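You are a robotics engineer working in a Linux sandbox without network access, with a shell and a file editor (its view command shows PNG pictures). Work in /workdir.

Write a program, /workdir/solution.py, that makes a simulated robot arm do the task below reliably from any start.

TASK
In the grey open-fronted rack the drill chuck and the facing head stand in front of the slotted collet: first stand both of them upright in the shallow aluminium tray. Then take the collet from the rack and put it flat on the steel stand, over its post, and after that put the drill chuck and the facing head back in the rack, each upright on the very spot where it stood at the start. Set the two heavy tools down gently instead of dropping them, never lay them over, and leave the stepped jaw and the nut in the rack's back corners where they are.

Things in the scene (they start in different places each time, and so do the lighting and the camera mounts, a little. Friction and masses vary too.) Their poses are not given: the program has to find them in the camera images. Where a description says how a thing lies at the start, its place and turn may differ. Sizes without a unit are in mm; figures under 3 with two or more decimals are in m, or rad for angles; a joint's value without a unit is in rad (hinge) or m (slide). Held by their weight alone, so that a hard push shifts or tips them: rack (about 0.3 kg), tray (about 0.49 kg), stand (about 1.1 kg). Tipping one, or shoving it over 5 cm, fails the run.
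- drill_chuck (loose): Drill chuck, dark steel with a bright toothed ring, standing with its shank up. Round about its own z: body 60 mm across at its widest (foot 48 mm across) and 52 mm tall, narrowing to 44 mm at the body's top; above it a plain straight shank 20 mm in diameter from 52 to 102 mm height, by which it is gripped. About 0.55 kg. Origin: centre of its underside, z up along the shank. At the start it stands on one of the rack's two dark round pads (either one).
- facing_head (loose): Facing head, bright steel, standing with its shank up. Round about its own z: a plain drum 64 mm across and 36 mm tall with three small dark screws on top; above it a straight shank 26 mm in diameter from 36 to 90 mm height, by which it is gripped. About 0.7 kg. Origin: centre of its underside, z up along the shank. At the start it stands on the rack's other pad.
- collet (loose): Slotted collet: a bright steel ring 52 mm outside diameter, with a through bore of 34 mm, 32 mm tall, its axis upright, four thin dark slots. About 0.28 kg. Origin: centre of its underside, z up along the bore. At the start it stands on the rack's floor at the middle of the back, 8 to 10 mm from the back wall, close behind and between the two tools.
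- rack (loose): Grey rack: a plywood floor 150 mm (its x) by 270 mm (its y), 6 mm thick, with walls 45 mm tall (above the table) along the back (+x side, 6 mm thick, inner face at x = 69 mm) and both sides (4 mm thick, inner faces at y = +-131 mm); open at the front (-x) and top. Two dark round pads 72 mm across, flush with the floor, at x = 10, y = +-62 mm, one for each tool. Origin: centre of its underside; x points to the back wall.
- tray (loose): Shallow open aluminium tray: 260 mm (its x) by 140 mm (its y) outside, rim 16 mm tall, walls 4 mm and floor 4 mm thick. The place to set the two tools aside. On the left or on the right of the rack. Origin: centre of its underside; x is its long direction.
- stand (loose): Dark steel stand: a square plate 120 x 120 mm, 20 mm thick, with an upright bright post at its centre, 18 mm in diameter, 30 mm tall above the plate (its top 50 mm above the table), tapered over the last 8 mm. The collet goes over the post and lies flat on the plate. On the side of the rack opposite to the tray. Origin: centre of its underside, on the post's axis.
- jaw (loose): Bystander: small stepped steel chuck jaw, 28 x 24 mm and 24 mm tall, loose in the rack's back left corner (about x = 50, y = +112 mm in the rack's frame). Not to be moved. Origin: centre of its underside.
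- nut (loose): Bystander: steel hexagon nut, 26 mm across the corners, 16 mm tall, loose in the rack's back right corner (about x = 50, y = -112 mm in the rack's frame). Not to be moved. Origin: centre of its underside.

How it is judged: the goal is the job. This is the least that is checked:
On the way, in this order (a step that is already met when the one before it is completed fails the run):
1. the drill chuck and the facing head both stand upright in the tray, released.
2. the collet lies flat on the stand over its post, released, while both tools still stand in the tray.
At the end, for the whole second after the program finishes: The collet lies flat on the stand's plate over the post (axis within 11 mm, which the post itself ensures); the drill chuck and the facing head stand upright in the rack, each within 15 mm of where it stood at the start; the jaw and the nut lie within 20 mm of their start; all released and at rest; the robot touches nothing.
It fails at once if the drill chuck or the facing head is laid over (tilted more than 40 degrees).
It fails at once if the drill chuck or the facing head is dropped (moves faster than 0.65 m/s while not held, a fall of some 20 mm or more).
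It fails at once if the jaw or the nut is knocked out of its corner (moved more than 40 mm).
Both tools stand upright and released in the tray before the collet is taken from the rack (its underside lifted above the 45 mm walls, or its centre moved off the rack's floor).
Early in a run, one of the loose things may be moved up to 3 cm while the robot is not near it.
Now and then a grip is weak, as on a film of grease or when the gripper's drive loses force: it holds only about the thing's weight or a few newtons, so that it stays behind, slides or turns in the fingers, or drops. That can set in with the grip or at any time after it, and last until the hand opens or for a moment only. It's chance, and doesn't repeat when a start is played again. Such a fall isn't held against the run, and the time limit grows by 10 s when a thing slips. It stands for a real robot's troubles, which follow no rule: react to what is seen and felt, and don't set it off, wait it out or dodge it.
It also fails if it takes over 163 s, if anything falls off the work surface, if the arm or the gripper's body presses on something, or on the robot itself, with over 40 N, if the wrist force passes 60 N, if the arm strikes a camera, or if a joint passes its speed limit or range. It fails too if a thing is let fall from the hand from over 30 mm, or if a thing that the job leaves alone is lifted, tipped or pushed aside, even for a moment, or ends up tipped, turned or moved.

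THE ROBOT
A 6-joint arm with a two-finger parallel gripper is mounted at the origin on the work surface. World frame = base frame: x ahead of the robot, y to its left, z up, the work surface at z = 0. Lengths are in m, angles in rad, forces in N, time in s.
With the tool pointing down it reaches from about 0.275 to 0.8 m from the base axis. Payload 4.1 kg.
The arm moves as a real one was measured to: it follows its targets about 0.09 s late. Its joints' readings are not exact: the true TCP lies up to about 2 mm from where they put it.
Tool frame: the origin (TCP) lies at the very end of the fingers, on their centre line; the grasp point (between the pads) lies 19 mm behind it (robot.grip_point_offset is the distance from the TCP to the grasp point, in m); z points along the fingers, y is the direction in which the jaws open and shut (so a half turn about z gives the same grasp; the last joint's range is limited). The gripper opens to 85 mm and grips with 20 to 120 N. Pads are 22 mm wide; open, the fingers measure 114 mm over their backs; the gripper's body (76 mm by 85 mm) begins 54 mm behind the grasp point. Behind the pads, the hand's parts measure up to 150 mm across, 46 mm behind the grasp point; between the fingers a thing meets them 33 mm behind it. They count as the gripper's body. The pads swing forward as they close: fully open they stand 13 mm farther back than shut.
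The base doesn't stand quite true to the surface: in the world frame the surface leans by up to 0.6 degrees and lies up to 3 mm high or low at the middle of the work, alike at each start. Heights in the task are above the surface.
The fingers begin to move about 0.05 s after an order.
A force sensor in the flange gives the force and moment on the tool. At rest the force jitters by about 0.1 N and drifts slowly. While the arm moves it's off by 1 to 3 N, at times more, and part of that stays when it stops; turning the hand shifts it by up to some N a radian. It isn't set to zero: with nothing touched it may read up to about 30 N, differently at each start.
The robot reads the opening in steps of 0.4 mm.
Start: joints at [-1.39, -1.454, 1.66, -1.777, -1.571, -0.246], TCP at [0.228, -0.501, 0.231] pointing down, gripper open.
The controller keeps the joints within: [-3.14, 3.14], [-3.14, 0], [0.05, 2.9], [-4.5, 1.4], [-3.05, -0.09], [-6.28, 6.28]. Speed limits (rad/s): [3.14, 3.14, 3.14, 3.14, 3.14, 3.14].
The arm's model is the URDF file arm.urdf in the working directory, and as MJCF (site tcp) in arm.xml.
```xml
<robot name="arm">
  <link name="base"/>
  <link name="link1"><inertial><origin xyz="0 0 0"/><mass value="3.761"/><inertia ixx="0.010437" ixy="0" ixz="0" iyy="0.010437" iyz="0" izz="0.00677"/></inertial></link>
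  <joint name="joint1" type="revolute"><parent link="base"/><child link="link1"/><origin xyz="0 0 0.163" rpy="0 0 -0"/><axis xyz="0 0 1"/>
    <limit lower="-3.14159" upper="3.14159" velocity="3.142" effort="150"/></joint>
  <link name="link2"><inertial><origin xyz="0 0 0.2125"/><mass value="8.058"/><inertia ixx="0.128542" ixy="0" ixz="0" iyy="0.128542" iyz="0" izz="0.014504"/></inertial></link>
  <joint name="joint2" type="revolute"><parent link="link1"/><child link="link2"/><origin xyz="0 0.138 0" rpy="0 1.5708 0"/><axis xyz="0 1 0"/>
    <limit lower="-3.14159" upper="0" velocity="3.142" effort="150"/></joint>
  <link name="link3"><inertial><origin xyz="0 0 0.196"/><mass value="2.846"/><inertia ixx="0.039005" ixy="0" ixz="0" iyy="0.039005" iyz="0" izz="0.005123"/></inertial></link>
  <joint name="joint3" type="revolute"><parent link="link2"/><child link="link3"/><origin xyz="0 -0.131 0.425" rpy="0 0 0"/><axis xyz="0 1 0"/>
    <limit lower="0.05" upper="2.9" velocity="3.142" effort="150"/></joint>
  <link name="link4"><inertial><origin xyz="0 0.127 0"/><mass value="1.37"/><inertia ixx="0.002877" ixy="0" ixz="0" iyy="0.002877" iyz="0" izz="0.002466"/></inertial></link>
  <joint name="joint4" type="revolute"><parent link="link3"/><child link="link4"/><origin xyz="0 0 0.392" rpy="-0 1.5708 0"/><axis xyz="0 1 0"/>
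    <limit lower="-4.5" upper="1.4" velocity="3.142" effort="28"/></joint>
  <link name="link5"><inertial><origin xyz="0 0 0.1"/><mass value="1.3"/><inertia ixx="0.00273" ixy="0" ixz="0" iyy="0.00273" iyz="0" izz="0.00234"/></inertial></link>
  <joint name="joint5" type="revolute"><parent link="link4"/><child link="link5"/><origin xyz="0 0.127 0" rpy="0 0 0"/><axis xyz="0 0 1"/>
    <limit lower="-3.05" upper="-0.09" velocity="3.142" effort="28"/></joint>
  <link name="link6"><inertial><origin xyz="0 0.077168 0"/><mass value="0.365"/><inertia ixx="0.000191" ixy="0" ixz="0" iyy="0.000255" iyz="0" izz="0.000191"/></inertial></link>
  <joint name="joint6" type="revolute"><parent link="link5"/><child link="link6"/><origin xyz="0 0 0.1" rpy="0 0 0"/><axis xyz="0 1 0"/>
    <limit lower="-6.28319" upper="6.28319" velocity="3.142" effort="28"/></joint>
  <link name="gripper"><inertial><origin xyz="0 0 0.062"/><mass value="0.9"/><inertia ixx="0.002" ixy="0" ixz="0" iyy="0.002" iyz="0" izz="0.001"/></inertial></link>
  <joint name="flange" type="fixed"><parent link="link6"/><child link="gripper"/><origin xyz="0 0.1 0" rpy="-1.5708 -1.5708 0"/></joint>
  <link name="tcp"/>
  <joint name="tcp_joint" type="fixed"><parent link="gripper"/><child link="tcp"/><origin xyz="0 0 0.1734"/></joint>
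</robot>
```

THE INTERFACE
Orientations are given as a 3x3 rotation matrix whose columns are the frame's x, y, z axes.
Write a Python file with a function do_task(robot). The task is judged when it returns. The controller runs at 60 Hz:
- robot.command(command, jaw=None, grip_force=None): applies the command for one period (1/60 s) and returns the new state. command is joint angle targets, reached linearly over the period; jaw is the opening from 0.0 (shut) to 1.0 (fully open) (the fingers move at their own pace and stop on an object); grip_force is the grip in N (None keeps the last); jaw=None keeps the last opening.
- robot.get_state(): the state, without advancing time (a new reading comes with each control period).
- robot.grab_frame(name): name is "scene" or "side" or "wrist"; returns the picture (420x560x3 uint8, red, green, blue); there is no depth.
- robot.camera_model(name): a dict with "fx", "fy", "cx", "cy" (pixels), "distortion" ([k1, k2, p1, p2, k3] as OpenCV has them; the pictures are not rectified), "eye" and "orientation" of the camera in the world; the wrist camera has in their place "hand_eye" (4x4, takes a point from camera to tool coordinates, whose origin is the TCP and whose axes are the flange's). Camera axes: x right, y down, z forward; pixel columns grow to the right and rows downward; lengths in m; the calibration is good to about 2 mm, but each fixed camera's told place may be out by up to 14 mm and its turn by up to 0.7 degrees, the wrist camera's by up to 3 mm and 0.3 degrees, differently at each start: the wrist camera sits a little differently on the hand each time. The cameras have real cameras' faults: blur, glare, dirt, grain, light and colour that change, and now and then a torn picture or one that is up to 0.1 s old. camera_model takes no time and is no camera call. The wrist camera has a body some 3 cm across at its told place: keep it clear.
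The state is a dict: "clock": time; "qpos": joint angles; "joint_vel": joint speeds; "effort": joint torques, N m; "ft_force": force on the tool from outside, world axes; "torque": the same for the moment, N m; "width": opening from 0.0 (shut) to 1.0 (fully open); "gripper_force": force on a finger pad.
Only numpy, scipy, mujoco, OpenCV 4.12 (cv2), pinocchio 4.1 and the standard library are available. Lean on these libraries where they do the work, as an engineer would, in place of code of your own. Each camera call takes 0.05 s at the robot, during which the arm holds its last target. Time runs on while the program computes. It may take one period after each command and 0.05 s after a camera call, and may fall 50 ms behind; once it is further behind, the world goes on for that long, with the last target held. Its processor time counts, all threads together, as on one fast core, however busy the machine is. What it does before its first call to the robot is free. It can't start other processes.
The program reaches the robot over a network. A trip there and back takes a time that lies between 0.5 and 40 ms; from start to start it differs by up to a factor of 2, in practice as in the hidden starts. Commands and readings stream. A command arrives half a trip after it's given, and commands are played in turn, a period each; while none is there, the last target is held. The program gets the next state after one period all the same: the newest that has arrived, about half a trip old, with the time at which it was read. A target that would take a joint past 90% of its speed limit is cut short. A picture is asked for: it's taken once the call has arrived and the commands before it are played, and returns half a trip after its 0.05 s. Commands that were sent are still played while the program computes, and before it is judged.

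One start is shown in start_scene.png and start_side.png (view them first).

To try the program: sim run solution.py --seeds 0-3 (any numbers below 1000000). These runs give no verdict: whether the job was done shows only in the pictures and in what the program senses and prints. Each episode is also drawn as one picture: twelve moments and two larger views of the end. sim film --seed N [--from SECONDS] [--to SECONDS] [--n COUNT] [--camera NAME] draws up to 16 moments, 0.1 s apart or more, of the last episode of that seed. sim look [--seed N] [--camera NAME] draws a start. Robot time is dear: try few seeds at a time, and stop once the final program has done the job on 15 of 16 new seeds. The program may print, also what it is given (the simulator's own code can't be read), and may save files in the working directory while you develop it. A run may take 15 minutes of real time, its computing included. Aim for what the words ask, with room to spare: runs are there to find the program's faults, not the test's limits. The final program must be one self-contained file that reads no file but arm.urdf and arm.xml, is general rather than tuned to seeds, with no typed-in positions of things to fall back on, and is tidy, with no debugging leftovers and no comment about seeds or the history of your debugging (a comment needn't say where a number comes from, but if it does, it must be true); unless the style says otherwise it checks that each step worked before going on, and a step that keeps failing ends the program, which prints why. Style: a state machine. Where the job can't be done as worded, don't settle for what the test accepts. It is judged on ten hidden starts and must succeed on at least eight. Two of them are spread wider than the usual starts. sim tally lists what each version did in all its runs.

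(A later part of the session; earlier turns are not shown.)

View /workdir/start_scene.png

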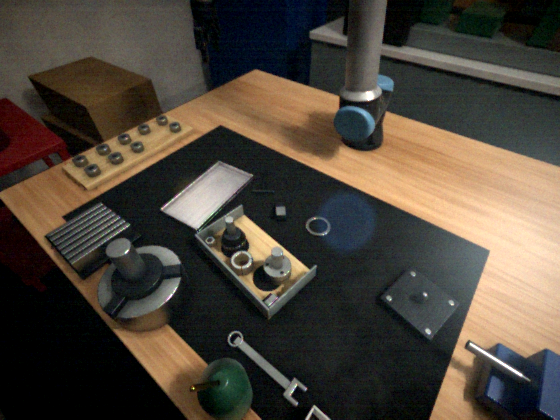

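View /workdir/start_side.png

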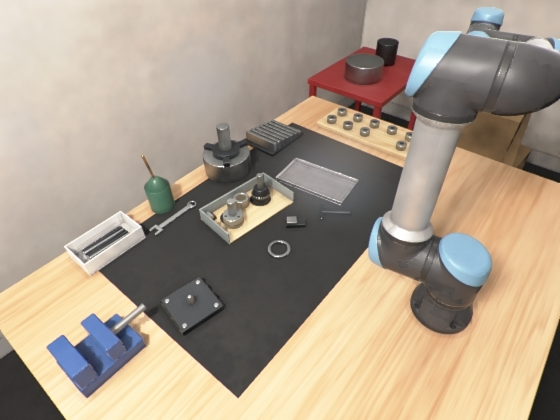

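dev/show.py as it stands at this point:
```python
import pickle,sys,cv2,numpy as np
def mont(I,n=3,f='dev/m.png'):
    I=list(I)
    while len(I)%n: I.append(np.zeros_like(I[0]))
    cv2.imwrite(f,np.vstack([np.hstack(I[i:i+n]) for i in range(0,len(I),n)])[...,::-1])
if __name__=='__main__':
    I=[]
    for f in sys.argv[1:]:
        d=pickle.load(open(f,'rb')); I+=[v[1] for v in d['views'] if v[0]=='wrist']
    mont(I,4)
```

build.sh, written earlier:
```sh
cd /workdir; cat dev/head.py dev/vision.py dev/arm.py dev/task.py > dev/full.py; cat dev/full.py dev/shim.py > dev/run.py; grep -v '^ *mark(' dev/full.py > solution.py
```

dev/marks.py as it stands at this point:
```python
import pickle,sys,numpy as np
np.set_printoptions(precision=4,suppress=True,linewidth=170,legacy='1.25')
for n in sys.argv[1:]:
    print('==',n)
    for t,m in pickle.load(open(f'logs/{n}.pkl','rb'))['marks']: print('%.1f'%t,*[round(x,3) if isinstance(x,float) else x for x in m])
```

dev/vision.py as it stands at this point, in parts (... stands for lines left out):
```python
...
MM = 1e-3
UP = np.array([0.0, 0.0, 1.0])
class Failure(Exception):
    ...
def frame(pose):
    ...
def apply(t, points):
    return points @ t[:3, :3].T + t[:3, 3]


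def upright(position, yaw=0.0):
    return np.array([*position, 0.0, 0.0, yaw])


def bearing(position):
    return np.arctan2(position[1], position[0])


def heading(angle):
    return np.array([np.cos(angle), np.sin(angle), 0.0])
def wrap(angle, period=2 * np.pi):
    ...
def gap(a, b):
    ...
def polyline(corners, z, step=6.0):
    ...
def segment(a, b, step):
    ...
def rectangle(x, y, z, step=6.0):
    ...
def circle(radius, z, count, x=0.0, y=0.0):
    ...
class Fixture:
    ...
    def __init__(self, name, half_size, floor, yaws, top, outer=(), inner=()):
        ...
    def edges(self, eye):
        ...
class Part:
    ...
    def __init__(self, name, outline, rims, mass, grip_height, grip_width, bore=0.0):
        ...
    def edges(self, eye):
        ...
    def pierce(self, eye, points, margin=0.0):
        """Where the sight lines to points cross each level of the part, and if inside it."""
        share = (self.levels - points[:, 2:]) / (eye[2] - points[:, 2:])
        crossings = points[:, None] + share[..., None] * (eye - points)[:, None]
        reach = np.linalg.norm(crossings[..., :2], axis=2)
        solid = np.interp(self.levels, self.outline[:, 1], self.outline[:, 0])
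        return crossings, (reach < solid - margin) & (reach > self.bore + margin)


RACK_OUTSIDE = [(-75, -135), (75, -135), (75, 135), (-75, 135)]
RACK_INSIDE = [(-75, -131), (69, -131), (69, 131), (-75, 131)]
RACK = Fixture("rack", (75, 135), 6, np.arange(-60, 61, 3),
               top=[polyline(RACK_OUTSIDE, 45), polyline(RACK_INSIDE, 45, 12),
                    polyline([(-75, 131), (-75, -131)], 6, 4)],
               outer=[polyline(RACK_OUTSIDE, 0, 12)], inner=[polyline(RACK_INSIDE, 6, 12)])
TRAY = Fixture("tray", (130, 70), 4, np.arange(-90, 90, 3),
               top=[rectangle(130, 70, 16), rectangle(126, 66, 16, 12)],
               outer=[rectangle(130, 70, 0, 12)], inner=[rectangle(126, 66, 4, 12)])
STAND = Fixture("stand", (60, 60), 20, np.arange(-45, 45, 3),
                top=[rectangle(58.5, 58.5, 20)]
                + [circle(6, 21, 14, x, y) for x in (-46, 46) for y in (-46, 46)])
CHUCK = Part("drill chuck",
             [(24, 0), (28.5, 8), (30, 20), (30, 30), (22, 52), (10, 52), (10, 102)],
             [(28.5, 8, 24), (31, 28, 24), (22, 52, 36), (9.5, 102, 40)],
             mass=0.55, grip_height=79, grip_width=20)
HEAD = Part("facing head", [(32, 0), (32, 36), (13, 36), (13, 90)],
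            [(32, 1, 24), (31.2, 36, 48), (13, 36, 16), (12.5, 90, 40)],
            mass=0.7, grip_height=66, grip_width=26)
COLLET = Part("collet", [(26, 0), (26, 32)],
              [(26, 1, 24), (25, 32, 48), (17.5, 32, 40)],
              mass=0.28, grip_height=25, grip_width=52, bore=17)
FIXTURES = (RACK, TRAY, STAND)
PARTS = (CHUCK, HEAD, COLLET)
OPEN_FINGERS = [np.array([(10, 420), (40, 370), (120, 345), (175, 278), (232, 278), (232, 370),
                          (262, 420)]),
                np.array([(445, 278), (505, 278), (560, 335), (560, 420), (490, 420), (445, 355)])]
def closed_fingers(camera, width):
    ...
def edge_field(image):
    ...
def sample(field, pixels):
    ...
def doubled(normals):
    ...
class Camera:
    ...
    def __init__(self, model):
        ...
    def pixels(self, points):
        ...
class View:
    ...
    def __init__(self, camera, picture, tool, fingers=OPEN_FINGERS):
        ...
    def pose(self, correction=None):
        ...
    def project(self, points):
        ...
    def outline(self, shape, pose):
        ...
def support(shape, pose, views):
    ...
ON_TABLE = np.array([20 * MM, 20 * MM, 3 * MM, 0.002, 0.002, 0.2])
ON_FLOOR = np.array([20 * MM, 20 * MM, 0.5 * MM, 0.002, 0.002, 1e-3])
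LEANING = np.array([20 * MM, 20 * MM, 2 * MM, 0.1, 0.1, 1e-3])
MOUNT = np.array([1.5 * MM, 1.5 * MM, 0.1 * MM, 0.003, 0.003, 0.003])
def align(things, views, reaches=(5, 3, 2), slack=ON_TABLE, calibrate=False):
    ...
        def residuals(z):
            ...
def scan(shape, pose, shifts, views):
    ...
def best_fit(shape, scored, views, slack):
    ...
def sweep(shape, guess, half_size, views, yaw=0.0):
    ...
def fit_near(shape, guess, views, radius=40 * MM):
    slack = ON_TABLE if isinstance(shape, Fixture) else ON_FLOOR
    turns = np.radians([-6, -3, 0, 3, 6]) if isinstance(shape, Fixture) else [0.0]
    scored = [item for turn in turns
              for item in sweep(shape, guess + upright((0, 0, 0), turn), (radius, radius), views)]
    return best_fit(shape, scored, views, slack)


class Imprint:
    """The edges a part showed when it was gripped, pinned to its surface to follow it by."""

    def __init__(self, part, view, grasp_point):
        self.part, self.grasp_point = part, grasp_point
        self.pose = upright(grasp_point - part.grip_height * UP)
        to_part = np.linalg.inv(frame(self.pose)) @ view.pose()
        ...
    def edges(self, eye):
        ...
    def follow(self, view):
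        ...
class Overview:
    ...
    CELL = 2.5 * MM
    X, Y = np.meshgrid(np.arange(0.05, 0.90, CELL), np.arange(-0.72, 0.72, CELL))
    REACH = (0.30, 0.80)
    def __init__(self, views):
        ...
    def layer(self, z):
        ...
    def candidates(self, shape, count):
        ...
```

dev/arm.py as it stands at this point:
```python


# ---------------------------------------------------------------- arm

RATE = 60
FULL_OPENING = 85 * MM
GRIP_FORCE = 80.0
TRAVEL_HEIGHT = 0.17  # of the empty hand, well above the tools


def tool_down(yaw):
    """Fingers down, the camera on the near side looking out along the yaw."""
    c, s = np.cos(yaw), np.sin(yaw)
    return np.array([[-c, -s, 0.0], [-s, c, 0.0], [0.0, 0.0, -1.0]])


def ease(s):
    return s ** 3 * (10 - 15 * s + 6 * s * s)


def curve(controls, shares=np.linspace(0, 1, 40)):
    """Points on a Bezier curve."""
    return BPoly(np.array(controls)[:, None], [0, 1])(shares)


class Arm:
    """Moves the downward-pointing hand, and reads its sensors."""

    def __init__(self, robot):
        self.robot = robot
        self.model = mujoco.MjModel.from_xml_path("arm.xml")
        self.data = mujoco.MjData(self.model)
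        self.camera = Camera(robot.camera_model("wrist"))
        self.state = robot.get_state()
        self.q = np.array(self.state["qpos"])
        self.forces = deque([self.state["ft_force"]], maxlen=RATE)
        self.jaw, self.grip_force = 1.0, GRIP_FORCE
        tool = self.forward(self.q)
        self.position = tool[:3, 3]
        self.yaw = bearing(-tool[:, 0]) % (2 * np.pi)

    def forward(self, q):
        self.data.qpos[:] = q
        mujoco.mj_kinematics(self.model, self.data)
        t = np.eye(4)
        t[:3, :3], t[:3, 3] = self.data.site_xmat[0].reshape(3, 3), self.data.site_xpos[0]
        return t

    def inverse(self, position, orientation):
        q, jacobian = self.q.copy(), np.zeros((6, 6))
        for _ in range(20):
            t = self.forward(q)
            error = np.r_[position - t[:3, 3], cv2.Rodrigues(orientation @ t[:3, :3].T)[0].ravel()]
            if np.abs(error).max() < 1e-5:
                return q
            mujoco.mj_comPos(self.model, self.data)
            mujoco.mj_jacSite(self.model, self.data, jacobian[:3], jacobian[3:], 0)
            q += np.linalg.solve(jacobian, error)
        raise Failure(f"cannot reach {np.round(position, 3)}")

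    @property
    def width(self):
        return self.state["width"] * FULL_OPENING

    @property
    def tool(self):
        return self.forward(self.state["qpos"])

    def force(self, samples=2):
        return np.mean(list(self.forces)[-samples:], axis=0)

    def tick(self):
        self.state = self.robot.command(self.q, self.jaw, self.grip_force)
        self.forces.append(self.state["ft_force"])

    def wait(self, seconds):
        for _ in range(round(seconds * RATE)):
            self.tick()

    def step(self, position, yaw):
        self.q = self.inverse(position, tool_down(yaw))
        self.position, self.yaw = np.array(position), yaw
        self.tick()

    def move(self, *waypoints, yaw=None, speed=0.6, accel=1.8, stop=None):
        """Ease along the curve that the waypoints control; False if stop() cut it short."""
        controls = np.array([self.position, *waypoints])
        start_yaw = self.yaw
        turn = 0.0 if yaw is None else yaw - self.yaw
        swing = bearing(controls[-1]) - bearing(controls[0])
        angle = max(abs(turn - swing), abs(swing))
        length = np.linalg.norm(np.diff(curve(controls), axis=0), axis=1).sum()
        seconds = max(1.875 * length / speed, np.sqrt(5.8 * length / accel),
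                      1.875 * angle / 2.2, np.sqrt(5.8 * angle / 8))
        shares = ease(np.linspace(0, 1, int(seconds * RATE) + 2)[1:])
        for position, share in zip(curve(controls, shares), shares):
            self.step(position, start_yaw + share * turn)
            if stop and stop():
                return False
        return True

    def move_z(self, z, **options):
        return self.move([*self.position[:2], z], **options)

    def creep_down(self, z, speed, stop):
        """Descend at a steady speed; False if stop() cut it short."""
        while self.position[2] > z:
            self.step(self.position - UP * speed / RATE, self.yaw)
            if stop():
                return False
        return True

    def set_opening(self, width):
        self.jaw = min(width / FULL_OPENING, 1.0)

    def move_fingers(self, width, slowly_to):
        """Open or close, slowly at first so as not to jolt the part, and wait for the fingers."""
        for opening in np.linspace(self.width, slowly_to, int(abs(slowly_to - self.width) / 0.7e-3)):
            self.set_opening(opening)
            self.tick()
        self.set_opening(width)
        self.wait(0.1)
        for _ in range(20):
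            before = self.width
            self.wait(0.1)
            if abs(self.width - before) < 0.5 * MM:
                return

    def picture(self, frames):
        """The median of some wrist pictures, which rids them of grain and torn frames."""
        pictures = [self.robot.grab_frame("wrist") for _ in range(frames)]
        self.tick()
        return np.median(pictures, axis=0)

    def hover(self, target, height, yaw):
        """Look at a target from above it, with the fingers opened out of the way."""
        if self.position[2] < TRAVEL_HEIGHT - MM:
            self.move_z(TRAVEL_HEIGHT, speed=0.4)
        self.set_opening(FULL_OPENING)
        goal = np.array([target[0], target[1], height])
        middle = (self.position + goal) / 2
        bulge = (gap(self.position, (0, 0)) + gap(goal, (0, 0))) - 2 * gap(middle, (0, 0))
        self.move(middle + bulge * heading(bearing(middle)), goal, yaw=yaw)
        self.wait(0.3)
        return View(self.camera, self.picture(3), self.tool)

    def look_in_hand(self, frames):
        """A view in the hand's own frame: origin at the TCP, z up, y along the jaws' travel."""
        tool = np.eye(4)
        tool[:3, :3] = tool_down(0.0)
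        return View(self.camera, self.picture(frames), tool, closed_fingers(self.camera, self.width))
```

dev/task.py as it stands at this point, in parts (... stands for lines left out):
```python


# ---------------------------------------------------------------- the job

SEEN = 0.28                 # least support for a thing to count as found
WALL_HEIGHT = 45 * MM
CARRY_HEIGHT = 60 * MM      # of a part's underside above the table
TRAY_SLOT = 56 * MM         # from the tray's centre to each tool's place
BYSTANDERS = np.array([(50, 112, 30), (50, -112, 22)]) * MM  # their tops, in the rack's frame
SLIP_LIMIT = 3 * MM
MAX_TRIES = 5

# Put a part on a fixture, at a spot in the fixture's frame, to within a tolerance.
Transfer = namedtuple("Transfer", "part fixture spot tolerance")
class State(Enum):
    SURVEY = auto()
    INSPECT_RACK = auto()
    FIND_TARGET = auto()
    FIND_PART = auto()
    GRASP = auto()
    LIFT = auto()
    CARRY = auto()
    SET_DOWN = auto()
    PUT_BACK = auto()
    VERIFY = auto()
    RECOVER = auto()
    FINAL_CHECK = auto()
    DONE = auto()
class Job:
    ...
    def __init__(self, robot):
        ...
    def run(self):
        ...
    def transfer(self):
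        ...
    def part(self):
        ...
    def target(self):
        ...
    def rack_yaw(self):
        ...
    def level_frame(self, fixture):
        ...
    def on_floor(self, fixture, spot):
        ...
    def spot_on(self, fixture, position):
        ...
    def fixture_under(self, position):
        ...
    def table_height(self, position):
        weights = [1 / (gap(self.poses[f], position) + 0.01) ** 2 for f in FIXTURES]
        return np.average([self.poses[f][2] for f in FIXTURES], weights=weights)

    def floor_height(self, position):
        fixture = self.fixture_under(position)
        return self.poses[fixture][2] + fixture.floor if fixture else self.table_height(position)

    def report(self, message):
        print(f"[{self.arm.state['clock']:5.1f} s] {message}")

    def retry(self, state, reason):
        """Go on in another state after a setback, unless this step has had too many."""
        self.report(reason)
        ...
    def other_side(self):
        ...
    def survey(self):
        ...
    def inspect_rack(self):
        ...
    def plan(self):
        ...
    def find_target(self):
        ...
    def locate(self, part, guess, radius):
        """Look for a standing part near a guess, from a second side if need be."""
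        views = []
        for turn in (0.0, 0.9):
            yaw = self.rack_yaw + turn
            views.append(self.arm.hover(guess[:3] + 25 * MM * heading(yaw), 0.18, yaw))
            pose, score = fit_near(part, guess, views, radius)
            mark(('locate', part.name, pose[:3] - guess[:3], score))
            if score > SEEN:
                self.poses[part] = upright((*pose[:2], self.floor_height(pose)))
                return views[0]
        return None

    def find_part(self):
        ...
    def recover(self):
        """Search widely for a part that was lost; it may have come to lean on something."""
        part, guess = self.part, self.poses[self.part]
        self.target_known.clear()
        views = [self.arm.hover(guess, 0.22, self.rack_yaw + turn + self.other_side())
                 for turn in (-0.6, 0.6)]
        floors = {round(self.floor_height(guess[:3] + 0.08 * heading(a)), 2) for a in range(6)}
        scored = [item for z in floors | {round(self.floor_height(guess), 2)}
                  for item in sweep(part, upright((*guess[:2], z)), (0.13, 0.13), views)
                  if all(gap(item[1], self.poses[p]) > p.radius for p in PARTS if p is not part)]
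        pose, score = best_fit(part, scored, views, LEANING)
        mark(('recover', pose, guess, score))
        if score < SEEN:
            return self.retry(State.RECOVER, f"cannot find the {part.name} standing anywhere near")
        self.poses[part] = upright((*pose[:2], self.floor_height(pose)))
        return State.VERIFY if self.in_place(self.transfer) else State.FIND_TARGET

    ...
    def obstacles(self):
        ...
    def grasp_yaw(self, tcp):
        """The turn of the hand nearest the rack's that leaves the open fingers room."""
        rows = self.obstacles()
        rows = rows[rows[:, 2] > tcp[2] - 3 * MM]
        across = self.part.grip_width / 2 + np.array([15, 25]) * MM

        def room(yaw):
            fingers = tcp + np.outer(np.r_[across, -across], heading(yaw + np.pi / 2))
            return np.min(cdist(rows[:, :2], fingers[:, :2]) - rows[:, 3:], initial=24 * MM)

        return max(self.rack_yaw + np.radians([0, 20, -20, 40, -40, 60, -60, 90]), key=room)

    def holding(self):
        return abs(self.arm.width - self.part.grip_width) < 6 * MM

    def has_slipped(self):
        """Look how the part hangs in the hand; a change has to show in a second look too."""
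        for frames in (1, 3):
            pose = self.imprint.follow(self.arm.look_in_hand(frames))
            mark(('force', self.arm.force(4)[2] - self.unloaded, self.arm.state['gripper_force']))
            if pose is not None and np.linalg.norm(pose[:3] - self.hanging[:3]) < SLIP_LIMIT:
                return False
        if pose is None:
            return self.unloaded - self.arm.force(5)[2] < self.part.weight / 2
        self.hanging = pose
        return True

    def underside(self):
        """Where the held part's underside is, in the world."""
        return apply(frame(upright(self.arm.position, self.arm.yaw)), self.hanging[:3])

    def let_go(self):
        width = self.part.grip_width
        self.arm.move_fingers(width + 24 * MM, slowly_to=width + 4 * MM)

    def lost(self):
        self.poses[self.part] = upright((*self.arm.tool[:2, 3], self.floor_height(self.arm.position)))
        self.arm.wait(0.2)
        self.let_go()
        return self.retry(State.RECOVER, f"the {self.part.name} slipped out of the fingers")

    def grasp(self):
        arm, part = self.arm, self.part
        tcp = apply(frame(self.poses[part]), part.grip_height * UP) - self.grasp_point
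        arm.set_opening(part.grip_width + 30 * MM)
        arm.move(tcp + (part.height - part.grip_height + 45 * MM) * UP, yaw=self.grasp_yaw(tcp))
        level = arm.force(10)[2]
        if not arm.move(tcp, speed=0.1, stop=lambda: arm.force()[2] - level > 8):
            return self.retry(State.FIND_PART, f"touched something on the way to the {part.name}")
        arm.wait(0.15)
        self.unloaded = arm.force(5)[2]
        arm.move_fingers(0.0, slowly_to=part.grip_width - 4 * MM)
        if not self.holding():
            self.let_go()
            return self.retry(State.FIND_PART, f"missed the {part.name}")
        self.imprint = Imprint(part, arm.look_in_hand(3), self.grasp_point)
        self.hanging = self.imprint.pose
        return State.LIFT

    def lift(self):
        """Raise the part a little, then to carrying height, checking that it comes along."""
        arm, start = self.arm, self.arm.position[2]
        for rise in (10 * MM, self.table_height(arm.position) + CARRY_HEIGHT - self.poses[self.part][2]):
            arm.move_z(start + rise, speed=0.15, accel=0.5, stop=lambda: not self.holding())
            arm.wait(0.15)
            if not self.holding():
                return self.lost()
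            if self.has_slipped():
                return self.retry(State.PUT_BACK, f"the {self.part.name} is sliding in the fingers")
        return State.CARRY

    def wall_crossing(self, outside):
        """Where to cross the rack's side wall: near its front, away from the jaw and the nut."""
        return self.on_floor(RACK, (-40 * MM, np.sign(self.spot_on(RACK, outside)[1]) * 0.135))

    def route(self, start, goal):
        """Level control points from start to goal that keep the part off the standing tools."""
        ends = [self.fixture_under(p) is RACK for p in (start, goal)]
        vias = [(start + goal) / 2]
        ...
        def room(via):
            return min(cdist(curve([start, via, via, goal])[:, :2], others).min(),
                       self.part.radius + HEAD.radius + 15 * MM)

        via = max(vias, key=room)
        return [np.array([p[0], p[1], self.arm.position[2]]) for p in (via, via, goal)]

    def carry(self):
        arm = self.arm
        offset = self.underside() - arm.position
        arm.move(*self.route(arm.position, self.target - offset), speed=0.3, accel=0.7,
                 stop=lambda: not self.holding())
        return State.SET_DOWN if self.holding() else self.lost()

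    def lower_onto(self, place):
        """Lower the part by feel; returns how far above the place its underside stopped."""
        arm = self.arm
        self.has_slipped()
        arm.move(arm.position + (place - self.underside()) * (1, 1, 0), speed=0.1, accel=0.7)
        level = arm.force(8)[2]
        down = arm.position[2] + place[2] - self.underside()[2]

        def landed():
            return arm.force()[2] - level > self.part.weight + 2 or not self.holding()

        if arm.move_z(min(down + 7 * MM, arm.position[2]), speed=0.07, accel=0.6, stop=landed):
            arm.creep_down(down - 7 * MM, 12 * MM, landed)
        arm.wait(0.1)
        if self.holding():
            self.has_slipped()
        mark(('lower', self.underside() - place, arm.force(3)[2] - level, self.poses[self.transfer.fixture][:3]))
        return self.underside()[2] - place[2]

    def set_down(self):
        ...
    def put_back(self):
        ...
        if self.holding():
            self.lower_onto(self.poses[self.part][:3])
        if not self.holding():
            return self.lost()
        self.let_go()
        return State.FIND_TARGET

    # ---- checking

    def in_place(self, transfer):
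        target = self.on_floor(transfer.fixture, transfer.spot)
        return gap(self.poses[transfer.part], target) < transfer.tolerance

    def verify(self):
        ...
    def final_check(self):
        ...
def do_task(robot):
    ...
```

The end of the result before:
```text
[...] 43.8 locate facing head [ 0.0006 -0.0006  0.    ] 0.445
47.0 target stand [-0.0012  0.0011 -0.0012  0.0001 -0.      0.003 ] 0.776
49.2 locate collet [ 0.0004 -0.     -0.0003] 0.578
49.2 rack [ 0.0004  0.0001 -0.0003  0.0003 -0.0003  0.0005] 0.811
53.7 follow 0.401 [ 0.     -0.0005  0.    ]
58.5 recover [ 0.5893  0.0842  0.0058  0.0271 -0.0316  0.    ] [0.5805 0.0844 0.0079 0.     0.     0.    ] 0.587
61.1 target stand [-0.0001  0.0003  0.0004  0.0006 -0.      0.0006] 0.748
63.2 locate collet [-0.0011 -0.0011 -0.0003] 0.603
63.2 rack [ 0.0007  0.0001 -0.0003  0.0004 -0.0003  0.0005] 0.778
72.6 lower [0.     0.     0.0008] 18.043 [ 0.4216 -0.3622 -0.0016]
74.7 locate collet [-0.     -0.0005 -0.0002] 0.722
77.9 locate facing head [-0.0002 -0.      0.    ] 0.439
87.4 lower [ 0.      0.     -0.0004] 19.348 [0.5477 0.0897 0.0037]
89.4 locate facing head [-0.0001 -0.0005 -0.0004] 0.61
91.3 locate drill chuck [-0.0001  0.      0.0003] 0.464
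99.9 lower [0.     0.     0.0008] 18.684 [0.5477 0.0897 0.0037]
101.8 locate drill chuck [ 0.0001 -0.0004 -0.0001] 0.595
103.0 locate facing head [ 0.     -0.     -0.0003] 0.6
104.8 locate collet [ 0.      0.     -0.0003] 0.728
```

```bash
cd /workdir; cat > dev/tr.py <<'E'
import pickle,sys,numpy as np
from full import *
np.set_printoptions(precision=2,suppress=True,linewidth=170)
d=pickle.load(open(f'logs/{sys.argv[1]}.pkl','rb')); S=np.array(d['st']); a,b,k=map(float,sys.argv[2:5])
M=mujoco.MjModel.from_xml_path('arm.xml'); D=mujoco.MjData(M)
for r in S[(S[:,0]>a)&(S[:,0]<b)][::int(k)]:
    D.qpos[:]=r[1:7]; mujoco.mj_kinematics(M,D); print('%.2f'%r[0],np.round(D.site_xpos[0]*1e3),r[7:10],r[10:13],'w %.1f g %.1f'%(r[13]*85,r[14]))
E
python3 dev/tr.py 67794 53.0 55.3 3
cat > dev/ends.py <<'E'
import sys; sys.path.insert(0,'dev')
from show import *
I=[]
for n in sys.argv[1:]:
    d=pickle.load(open(f'logs/{n}.pkl','rb')); c=d['cams']['side']; 
    lay=[m for t,m in d['marks'] if m[0]=='survey'][-1][1]
    def crop(im,p,w):
        v=np.array(c['orientation']).T@(p[:3]+[0,0,.03]-c['eye']); u=(float(v[0]/v[2]*c['fx']+c['cx']),float(v[1]/v[2]*c['fy']+c['cy']))
        x=cv2.resize(cv2.getRectSubPix(im,(w,100),u),None,fx=2.4,fy=2.4,interpolation=cv2.INTER_CUBIC); return (255*(x/np.percentile(x,99.5)).clip(0,1)**.8).astype('uint8')
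    a,b=d['fixed'][0][1],d['fixed'][-1][1]
    im=np.hstack([crop(a,lay[0][0],130),crop(b,lay[0][0],130),crop(b,lay[2][0],100)]); cv2.putText(im,n,(5,20),0,.7,(255,0,0),2); I.append(im)
mont(I,2)
E
python3 dev/ends.py 88241 21566 09749 67794
```

View /workdir/dev/m.png

```text
53.01 [580.  85.  28.] [1.41 8.5  0.8 ] [-0.05 -0.06  0.12] w 49.0 g 82.9
53.06 [580.  85.  31.] [0.87 8.14 1.3 ] [-0.04 -0.06  0.11] w 49.0 g 82.9
53.11 [580.  85.  36.] [1.04 7.38 0.4 ] [-0.04 -0.05  0.11] w 49.0 g 82.9
53.16 [580.  85.  41.] [0.9  7.1  0.41] [-0.04 -0.07  0.12] w 49.0 g 82.9
53.21 [581.  85.  46.] [0.52 7.22 0.16] [-0.04 -0.07  0.11] w 49.0 g 82.9
53.26 [581.  85.  52.] [0.43 7.13 1.64] [-0.05 -0.07  0.1 ] w 49.0 g 82.9
53.31 [581.  85.  57.] [0.79 7.95 0.9 ] [-0.04 -0.06  0.11] w 49.0 g 82.9
53.36 [581.  85.  61.] [1.   7.85 1.67] [-0.04 -0.07  0.1 ] w 49.0 g 82.9
53.41 [581.  85.  65.] [0.44 8.05 2.41] [-0.05 -0.07  0.12] w 49.0 g 82.9
53.46 [581.  85.  67.] [1.24 8.31 2.28] [-0.04 -0.07  0.12] w 49.0 g 82.9
53.51 [581.  85.  68.] [1.   8.53 1.53] [-0.03 -0.07  0.12] w 49.0 g 82.9
53.56 [581.  85.  68.] [1.52 7.88 1.28] [-0.07 -0.13  0.32] w 48.6 g 84.8
53.61 [581.  85.  68.] [0.68 8.32 0.94] [-0.03 -0.08  0.11] w 48.6 g 86.9
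53.72 [581.  85.  68.] [0.66 7.87 1.05] [-0.05 -0.06  0.11] w 49.8 g 30.9
53.77 [581.  85.  68.] [0.77 8.2  1.44] [-0.04 -0.06  0.11] w 49.8 g 29.2
53.82 [581.  85.  68.] [0.58 8.14 1.65] [-0.04 -0.06  0.11] w 49.8 g 25.5
53.87 [581.  85.  68.] [0.69 7.88 2.11] [-0.02 -0.06  0.12] w 49.8 g 17.3
53.92 [580.  84.  68.] [0.45 7.56 3.95] [-0.04 -0.07  0.11] w 45.1 g 0.0
53.97 [580.  84.  68.] [0.31 7.6  4.07] [-0.05 -0.05  0.1 ] w 37.4 g 0.0
54.02 [580.  84.  68.] [0.46 7.47 3.98] [-0.06 -0.05  0.11] w 29.6 g 0.0
54.07 [580.  84.  68.] [0.33 7.76 4.24] [-0.05 -0.07  0.11] w 21.8 g 0.0
54.12 [580.  83.  68.] [0.37 7.74 4.2 ] [-0.05 -0.06  0.11] w 13.6 g 0.0
54.17 [580.  83.  68.] [0.53 7.57 4.5 ] [-0.05 -0.07  0.11] w 5.4 g 0.0
54.22 [580.  84.  68.] [0.37 7.88 4.33] [-0.05 -0.06  0.1 ] w 9.0 g 0.0
54.27 [580.  83.  68.] [0.59 7.8  4.38] [-0.05 -0.07  0.11] w 16.0 g 0.0
54.32 [580.  83.  68.] [0.58 7.74 4.33] [-0.06 -0.06  0.11] w 18.7 g 0.0
54.37 [580.  83.  68.] [0.42 7.99 4.27] [-0.05 -0.06  0.11] w 21.0 g 0.0
54.42 [580.  83.  68.] [0.53 7.86 4.41] [-0.05 -0.06  0.1 ] w 23.0 g 0.0
54.47 [580.  83.  68.] [0.52 7.75 4.26] [-0.05 -0.07  0.11] w 25.3 g 0.0
54.52 [580.  83.  68.] [0.74 7.48 4.23] [-0.05 -0.06  0.11] w 27.2 g 0.0
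54.57 [580.  83.  68.] [0.41 7.74 4.5 ] [-0.05 -0.06  0.1 ] w 29.6 g 0.0
54.62 [580.  83.  68.] [0.78 7.62 4.31] [-0.05 -0.06  0.11] w 31.5 g 0.0
54.67 [580.  83.  68.] [0.47 7.7  4.16] [-0.05 -0.06  0.1 ] w 33.9 g 0.0
54.72 [580.  83.  68.] [0.5  7.59 4.36] [-0.05 -0.06  0.1 ] w 36.2 g 0.0
54.77 [580.  83.  68.] [0.42 7.9  4.15] [-0.05 -0.07  0.1 ] w 38.1 g 0.0
54.82 [580.  83.  68.] [0.54 7.72 4.33] [-0.05 -0.06  0.11] w 40.5 g 0.0
54.87 [580.  83.  68.] [0.39 7.55 4.31] [-0.04 -0.06  0.11] w 42.4 g 0.0
54.92 [580.  83.  68.] [0.46 7.66 4.28] [-0.04 -0.06  0.11] w 44.8 g 0.0
54.97 [580.  84.  68.] [0.41 7.85 3.98] [-0.05 -0.06  0.11] w 46.7 g 0.0
55.02 [580.  83.  68.] [0.28 7.43 4.04] [-0.06 -0.06  0.11] w 49.0 g 0.0
55.07 [580.  83.  68.] [0.62 7.49 4.47] [-0.05 -0.06  0.1 ] w 51.0 g 0.0
55.12 [580.  83.  68.] [0.62 7.63 4.4 ] [-0.05 -0.06  0.11] w 53.3 g 0.0
55.17 [580.  84.  68.] [0.48 7.91 4.33] [-0.05 -0.06  0.11] w 55.3 g 0.0
55.22 [580.  83.  68.] [0.6  7.65 4.41] [-0.05 -0.06  0.11] w 60.7 g 0.0
55.27 [580.  83.  68.] [0.49 7.62 4.42] [-0.05 -0.07  0.1 ] w 67.7 g 0.0
```

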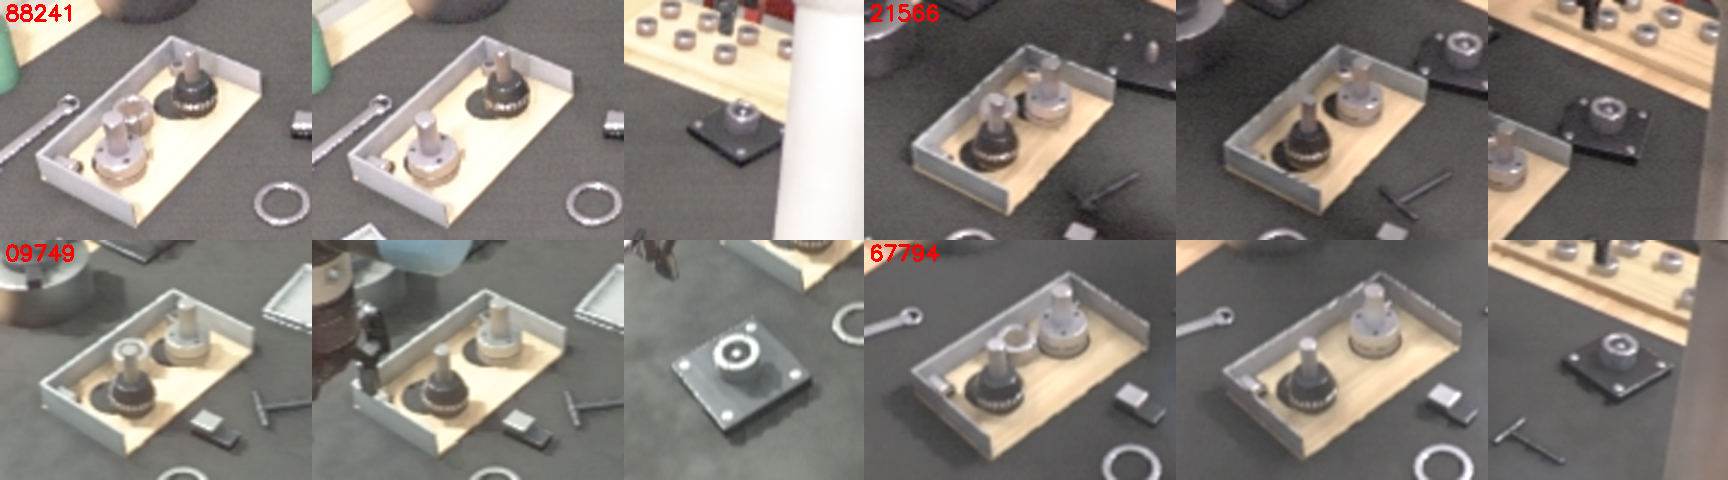

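```bash
cd /workdir; python3 - <<'E'
s=open('dev/vision.py').read()
s=s.replace("top=[rectangle(130, 70, 16), rectangle(126, 66, 16, 12)]","top=[rectangle(129.5, 69.5, 16), rectangle(126, 66, 16, 12)]")
s=s.replace('''class Imprint:''','''def fit_leaning(part, scored, views):
    """The best fit about the best few upright (score, pose) pairs, if the part may lean."""
    shifts = np.mgrid[-8:9, -8:9, 0:1].reshape(3, -1).T * 2 * MM
    tried = list(scored)
    for _, pose in sorted(scored, key=lambda item: -item[0])[:2]:
        for lean, direction in product((0.13, 0.26, 0.39), np.arange(12) * np.pi / 6):
            tilted = pose + np.r_[0, 0, 0.8 * part.radius * lean, lean * heading(direction)]
            tilted[:2] -= 0.6 * part.height * frame(tilted)[:2, 2]
            tried.append(scan(part, tilted, shifts, views))
    return best_fit(part, tried, views, LEANING)


class Imprint:''')
s=s.replace('''def bearing(''','''def leans(pose):
    return np.hypot(pose[3], pose[4]) > 0.09


def bearing(''')
open('dev/vision.py','w').write(s)

s=open('dev/arm.py').read()
a=s.index("        shares = ease("); b=s.index("    def set_opening")
s=s[:a]+'''        path = BPoly(controls[:, None], [0, 1])
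        progress, pace = 0.0, 1.0
        while progress < 1 and pace > 0:
            progress = min(progress + pace / (seconds * RATE + 1), 1.0)
            self.step(path(ease(progress)), start_yaw + ease(progress) * turn)
            if pace < 1 or (stop and stop()):
                pace -= 1 / (BRAKING_TIME * RATE)
        return pace == 1

    def move_z(self, z, **options):
        return self.move([*self.position[:2], z], **options)

    def creep_down(self, z, speed, stop):
        """Descend at a steady speed; if stop() cuts it short, back off the lag and return False."""
        while self.position[2] > z + 1e-6:
            self.step(self.position - UP * min(speed / RATE, self.position[2] - z), self.yaw)
            if stop():
                self.step([*self.position[:2], self.tool[2, 3]], self.yaw)
                return False
        return True

'''+s[b:]
s=s.replace("GRIP_FORCE = 80.0\n","GRIP_FORCE = 80.0\nBRAKING_TIME = 0.15\n")
s=s.replace('''def curve(controls, shares=np.linspace(0, 1, 40)):
    """Points on a Bezier curve."""
    return BPoly(np.array(controls)[:, None], [0, 1])(shares)''','''def curve(controls):
    """Points along a Bezier curve."""
    return BPoly(np.array(controls)[:, None], [0, 1])(np.linspace(0, 1, 40))''')
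s=s.replace("        self.jaw, self.grip_force = 1.0, GRIP_FORCE\n","        self.jaw = 1.0\n").replace("self.jaw, self.grip_force)","self.jaw, GRIP_FORCE)")
open('dev/arm.py','w').write(s)

s=open('dev/task.py').read()
s=s.replace("CARRY_HEIGHT = 60 * MM      # of a part's underside above the table\n","")
s=s.replace('''                self.poses[part] = upright((*pose[:2], self.floor_height(pose)))
                return views[0]''','''                self.poses[part] = self.at_rest(pose)
                return views[0]''')
s=s.replace('''        self.poses[part] = upright((*pose[:2], self.floor_height(pose)))
        return State.VERIFY''','''        self.poses[part] = self.at_rest(pose)
        return State.VERIFY''')
s=s.replace("best_fit(part, scored, views, LEANING)","fit_leaning(part, scored, views)")
s=s.replace('''    def report(self''','''    def at_rest(self, pose):
        """A part's pose stood on the floor under it, unless it leans on something."""
        return pose if leans(pose) else upright((*pose[:2], self.floor_height(pose)))

    def report(self''')
s=s.replace('''        """The turn of the hand nearest the rack's that leaves the open fingers room."""
''','''        """The turn of the hand that leaves the open fingers room, near the rack's if it can be.

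        A leaning part is best gripped along its lean, so that the pads set it upright."""
        best = self.rack_yaw
        if leans(self.poses[self.part]):
            best += wrap(bearing(frame(self.poses[self.part])[:, 2]) + np.pi / 2 - best, np.pi)
''').replace("return max(self.rack_yaw + np.radians([0, 20, -20, 40, -40, 60, -60, 90]), key=room)","return max(best + np.radians([0, 20, -20, 40, -40, 60, -60, 90]), key=room)")
s=s.replace('''    def has_slipped''','''    def grip_failing(self):
        return self.arm.state["gripper_force"] < 0.6 * GRIP_FORCE or not self.holding()

    def has_slipped''')
a=s.index("    def lost(self)"); b=s.index("        arm.wait(0.15)\n        self.unloaded")
s=s[:a]+'''    def lost(self):
        self.poses[self.part] = self.at_rest(upright(self.arm.tool[:3, 3]))
        self.let_go()
        return self.retry(State.RECOVER, f"the {self.part.name} slipped out of the fingers")

    def grasp(self):
        arm, part = self.arm, self.part
        tcp = apply(frame(self.poses[part]), part.grip_height * UP) - self.grasp_point
        arm.set_opening(part.grip_width + 30 * MM)
        above = tcp + (part.height - part.grip_height + 28 * MM) * UP
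        arm.move(above + 20 * MM * UP, above, yaw=self.grasp_yaw(tcp))
        arm.wait(0.1)
        level = arm.force(5)[2]
        if not arm.creep_down(tcp[2], 40 * MM, lambda: arm.force()[2] - level > 6):
            return self.retry(State.FIND_PART, f"touched something on the way to the {part.name}")
'''+s[b:]
a=s.index("    def lift(self)"); b=s.index("    def wall_crossing")
s=s[:a]+'''    def lift(self):
        """Raise the part a little, then to carrying height, checking that it comes along.

        It is carried low, but with room over the walls to slide halfway out of the fingers."""
        arm, part = self.arm, self.part
        overlap = part.height + self.hanging[2]
        carrying = self.table_height(arm.position) + WALL_HEIGHT + 5 * MM + overlap / 2
        for z in (arm.position[2] + 10 * MM, carrying - self.hanging[2]):
            firm = arm.move_z(z, speed=0.15, accel=0.5, stop=self.grip_failing)
            arm.wait(0.1)
            if not firm or self.grip_failing() or self.has_slipped():
                return self.retry(State.PUT_BACK, f"the grip on the {part.name} is slipping")
        return State.CARRY

'''+s[b:]
a=s.index("    def carry(self)"); b=s.index("    # ---- checking")
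s=s[:a]+'''    def carry_to(self, place):
        """Take the part over a place; False if it fell on the way.

        If the grip falters, the hand stops, and rises by as much as the part has slid."""
        arm, height = self.arm, self.underside()[2]
        for stop in (self.grip_failing, lambda: not self.holding()):
            goal = place - (self.underside() - arm.position)
            if arm.move(*self.route(arm.position, goal), speed=0.3, accel=0.7, stop=stop):
                break
            self.report(f"the grip on the {self.part.name} falters")
            if self.holding() and self.has_slipped():
                arm.move_z(arm.position[2] + height - self.underside()[2], speed=0.1, accel=0.4)
            if not self.holding():
                break
        return self.holding()

    def carry(self):
        return State.SET_DOWN if self.carry_to(self.target) else self.lost()

    def lower_onto(self, place):
        """Lower the part by feel; returns how far above the place its underside stopped."""
        arm = self.arm
        if self.has_slipped():
            arm.move(arm.position + (place - self.underside()) * (1, 1, 0), speed=0.1, accel=0.7)
        level = min(arm.force(8)[2], self.unloaded - self.part.weight + 1.5)
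        down = arm.position[2] + place[2] - self.underside()[2]

        def landed():
            return arm.force()[2] - level > self.part.weight + 2.5 or not self.holding()

        if arm.creep_down(down + 7 * MM, 35 * MM, landed):
            arm.creep_down(down - 7 * MM, 12 * MM, landed)
        arm.wait(0.15)
        if self.holding():
            self.has_slipped()
        mark(('lower', self.underside() - place, arm.force(3)[2] - level, self.poses[self.transfer.fixture][:3]))
        return self.underside()[2] - place[2]

    def set_down(self):
        arm, carrying = self.arm, self.underside()[2]
        height = self.lower_onto(self.target)
        if not self.holding():
            return self.lost()
        if height > 10 * MM:
            arm.move_z(arm.position[2] + carrying - self.underside()[2], speed=0.15, accel=0.5)
            self.carry_to(self.poses[self.part][:3])
            self.target_known.clear()
            return self.retry(State.PUT_BACK, f"the {self.part.name} met something above its place")
        if self.hanging is self.imprint.pose and self.transfer.fixture is not RACK:
            self.poses[self.transfer.fixture][2] += height
        self.let_go()
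        self.poses[self.part] = upright(self.target)
        return State.VERIFY

    def put_back(self):
        """Stand the part where it was picked up, to begin the transfer again."""
        if self.holding():
            self.lower_onto(self.poses[self.part][:3])
        if not self.holding():
            return self.lost()
        self.let_go()
        return State.FIND_TARGET

'''+s[b:]
s=s.replace('''        target = self.on_floor(transfer.fixture, transfer.spot)
        return gap(self.poses[transfer.part], target) < transfer.tolerance''','''        pose, target = self.poses[transfer.part], self.on_floor(transfer.fixture, transfer.spot)
        return gap(pose, target) < transfer.tolerance and not leans(pose)''')
s=s.replace("level = min(arm.force(8)[2], self.unloaded - self.part.weight + 1.5)","level = arm.force(8)[2]")
open('dev/task.py','w').write(s)
E
cat > dev/inject.py <<'E'

# dev only: briefly slacken the jaws to exercise recovery. (state, nth entry, delay s, ticks)
_INJ=PLAN
_cnt=Counter(); _arm_at=[]
def _hook(name):
    f=getattr(Job,name)
    def g(self):
        _cnt[name]+=1
        for n,k,dt,ticks in _INJ:
            if n==name and k==_cnt[name]: _arm_at.append([self.arm.state['clock']+dt,ticks,self.part.grip_width])
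        return f(self)
    setattr(Job,name,g)
for _n in ('lift','carry','set_down'): _hook(_n)
_tick=Arm.tick
def _t(self):
    j=self.jaw
    if _arm_at and self.state['clock']>=_arm_at[0][0]:
        self.jaw=(_arm_at[0][2]+.0003)/.085; _arm_at[0][1]-=1
        if _arm_at[0][1]<=0: _arm_at.pop(0); print('   injected at',self.state['clock'])
    _tick(self); self.jaw=j
Arm.tick=_t
E
cat > dev/goi.sh <<'E'
cd /workdir; sh dev/build.sh; (cat dev/run.py; sed "s/=PLAN/=$2/" dev/inject.py) > dev/runi.py; sim run dev/runi.py --seeds $1 > o.txt; grep -v "drawn\|printed" o.txt
E
sh dev/goi.sh 9 "[('lift',1,1.0,3),('carry',2,0.5,3),('carry',3,1.0,20),('carry',5,1.1,30)]"; python3 dev/marks.py $(grep LOG o.txt | awk '{print $2}') | grep -v "force\|follow.*\[ *-*0\. *-*0\. *-*0\.\]"
```

```text
seed 9: ran (140.94 s, 6.7 s of it while the program computed)
  peaks (forces smoothed over 0.04 s; joint_speed as a share of its limit): {'wrist_N': 13.99, 'joint_speed': 0.69}
       injected at 25.0583
    [ 25.3 s] the grip on the drill chuck is slipping
    [ 41.2 s] the drill chuck is in its place on the tray, 0.6 mm off
       injected at 48.4833
    [ 48.6 s] the grip on the facing head falters
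    [ 56.1 s] the facing head is in its place on the tray, 0.6 mm off
    [ 67.4 s] the grip on the collet falters
       injected at 67.775
    [ 68.0 s] the grip on the collet falters
    [ 69.2 s] the collet slipped out of the fingers
    [ 87.1 s] the collet met something above its place
       injected at 100.025
    [104.4 s] the collet met something above its place
    [121.8 s] the collet met something above its place
    [139.5 s] the collet met something above its place
    [139.5 s] stopped: the collet met something above its place; gave up after 5 tries at this step
    LOG 14233
1 run
== 14233
7.6 survey ((array([ 0.5736,  0.0305,  0.0031,  0.0009, -0.0004, -0.1095]), 0.748413036526532), (array([ 0.4968,  0.3862,  0.0043,  0.0027, -0.0002,  0.171 ]), 0.5934091001430005), (array([ 0.3448, -0.3942, -0.0026,  0.0008, -0.0002, -0.4326]), 0.7756705258002375))
16.0 inspect 0.56 [0.5264820266067237, 0.5460777303364839, 0.5274413589819785]
16.0 plan [('drill chuck', (-0.056, 0.0)), ('facing head', (0.056, 0.0)), ('collet', (0.0, 0.0)), ('facing head', array([ 0.0001, -0.0597])), ('drill chuck', array([0.0116, 0.0643]))] [0.0343 0.004 ] [-0.0018 -0.0009  0.     -0.0025 -0.0005  0.0004]
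19.1 target tray [ 0.0027 -0.0004  0.0002 -0.0001  0.0004  0.0002] 0.742
20.8 locate drill chuck [0.0004 0.0004 0.0002] 0.521
25.4 follow 0.395 [ 0.     -0.0065  0.    ]
25.6 follow 0.392 [ 0.     -0.0065  0.    ]
27.8 follow 0.417 [ 0.     -0.0065  0.    ]
27.8 lower [0.     0.     0.0004] 7.803 [0.4995 0.3857 0.0032]
29.7 locate drill chuck [-0.0003 -0.0005  0.0003] 0.525
39.3 lower [ 0.      0.     -0.0013] 6.071 [0.4995 0.3857 0.0032]
41.2 locate drill chuck [ 0.0002 -0.0006  0.0001] 0.453
43.1 locate facing head [ 0.0003  0.     -0.0001] 0.548
48.7 follow 0.433 [ 0.     -0.0075  0.    ]
48.9 follow 0.436 [ 0.     -0.0075  0.    ]
51.7 follow 0.355 [ 0.     -0.0075  0.    ]
54.1 follow 0.339 [ 0.     -0.0075  0.    ]
54.1 lower [0.     0.     0.0024] 7.247 [0.4995 0.3857 0.0032]
56.1 locate facing head [ 0.0003 -0.0005 -0.0002] 0.461
59.4 target stand [-0.001  -0.0008  0.0006  0.0002  0.      0.0035] 0.746
61.6 locate collet [ 0.0006  0.0002 -0.0001] 0.532
61.6 rack [ 0.0003  0.     -0.0005 -0.0004 -0.001  -0.0001] 0.815
67.5 follow 0.16 [ 0.008 -0.041 -0.12 ]
67.7 follow 0.103 [ 0.     -0.0115  0.    ]
72.2 recover [ 0.5595 -0.072   0.0079 -0.003  -0.0134 -0.    ] [ 0.5532 -0.0547  0.0084  0.      0.      0.    ] 0.618
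74.8 target stand [-0.0001 -0.      0.0001  0.0004 -0.0004 -0.0004] 0.759
76.7 locate collet [-0.0002 -0.     -0.0003] 0.607
76.7 rack [-0.0003  0.0001 -0.0003 -0.0001 -0.0002  0.0002] 0.81
80.3 follow 0.593 [ 0.     -0.0005  0.    ]
81.2 follow 0.564 [ 0.     -0.0005  0.    ]
83.8 follow 0.455 [ 0.     -0.0005  0.    ]
84.3 follow 0.468 [ 0.     -0.0005  0.    ]
84.3 lower [0.     0.     0.0392] 7.321 [ 0.3437 -0.395  -0.0019]
87.2 follow 0.568 [ 0.     -0.0005  0.    ]
89.0 follow 0.589 [ 0.     -0.0005  0.    ]
89.0 lower [0.     0.     0.0056] 5.611 [ 0.3437 -0.395  -0.0019]
92.0 target stand [ 0.0004 -0.0007 -0.002  -0.0001 -0.0007  0.0003] 0.781
93.9 locate collet [-0.0002  0.0027 -0.0002] 0.594
93.9 rack [-0.003   0.0057 -0.0002  0.0002 -0.0003  0.0205] 0.798
97.5 follow 0.585 [ 0.     -0.0005  0.    ]
98.4 follow 0.574 [ 0.     -0.0005  0.    ]
101.0 follow 0.463 [ 0.     -0.0005  0.    ]
101.5 lower [0.     0.     0.0408] 7.573 [ 0.3441 -0.3957 -0.0039]
104.5 follow 0.567 [ 0.     -0.0005  0.    ]
106.4 lower [0.     0.     0.0038] 5.9 [ 0.3441 -0.3957 -0.0039]
109.4 target stand [-0.0002  0.0007  0.0016  0.0002 -0.     -0.0007] 0.751
111.3 locate collet [-0.0008  0.002  -0.0002] 0.581
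111.3 rack [-0.0014  0.0033 -0.0001  0.0003 -0.0003  0.0091] 0.8
119.0 lower [0.     0.     0.0387] 8.213 [ 0.3439 -0.395  -0.0023]
124.0 lower [0.     0.     0.0025] 5.691 [ 0.3439 -0.395  -0.0023]
127.0 target stand [-0.0002  0.0001  0.0003  0.0003 -0.0003 -0.0005] 0.761
129.0 locate collet [-0.0003  0.0018 -0.0002] 0.572
129.0 rack [-0.0005  0.0021  0.     -0.0001 -0.0002  0.0021] 0.804
132.6 follow 0.607 [ 0.     -0.0005  0.    ]
133.5 follow 0.601 [ 0.     -0.0005  0.    ]
136.7 lower [0.     0.     0.0383] 6.785 [ 0.3437 -0.395  -0.002 ]
```

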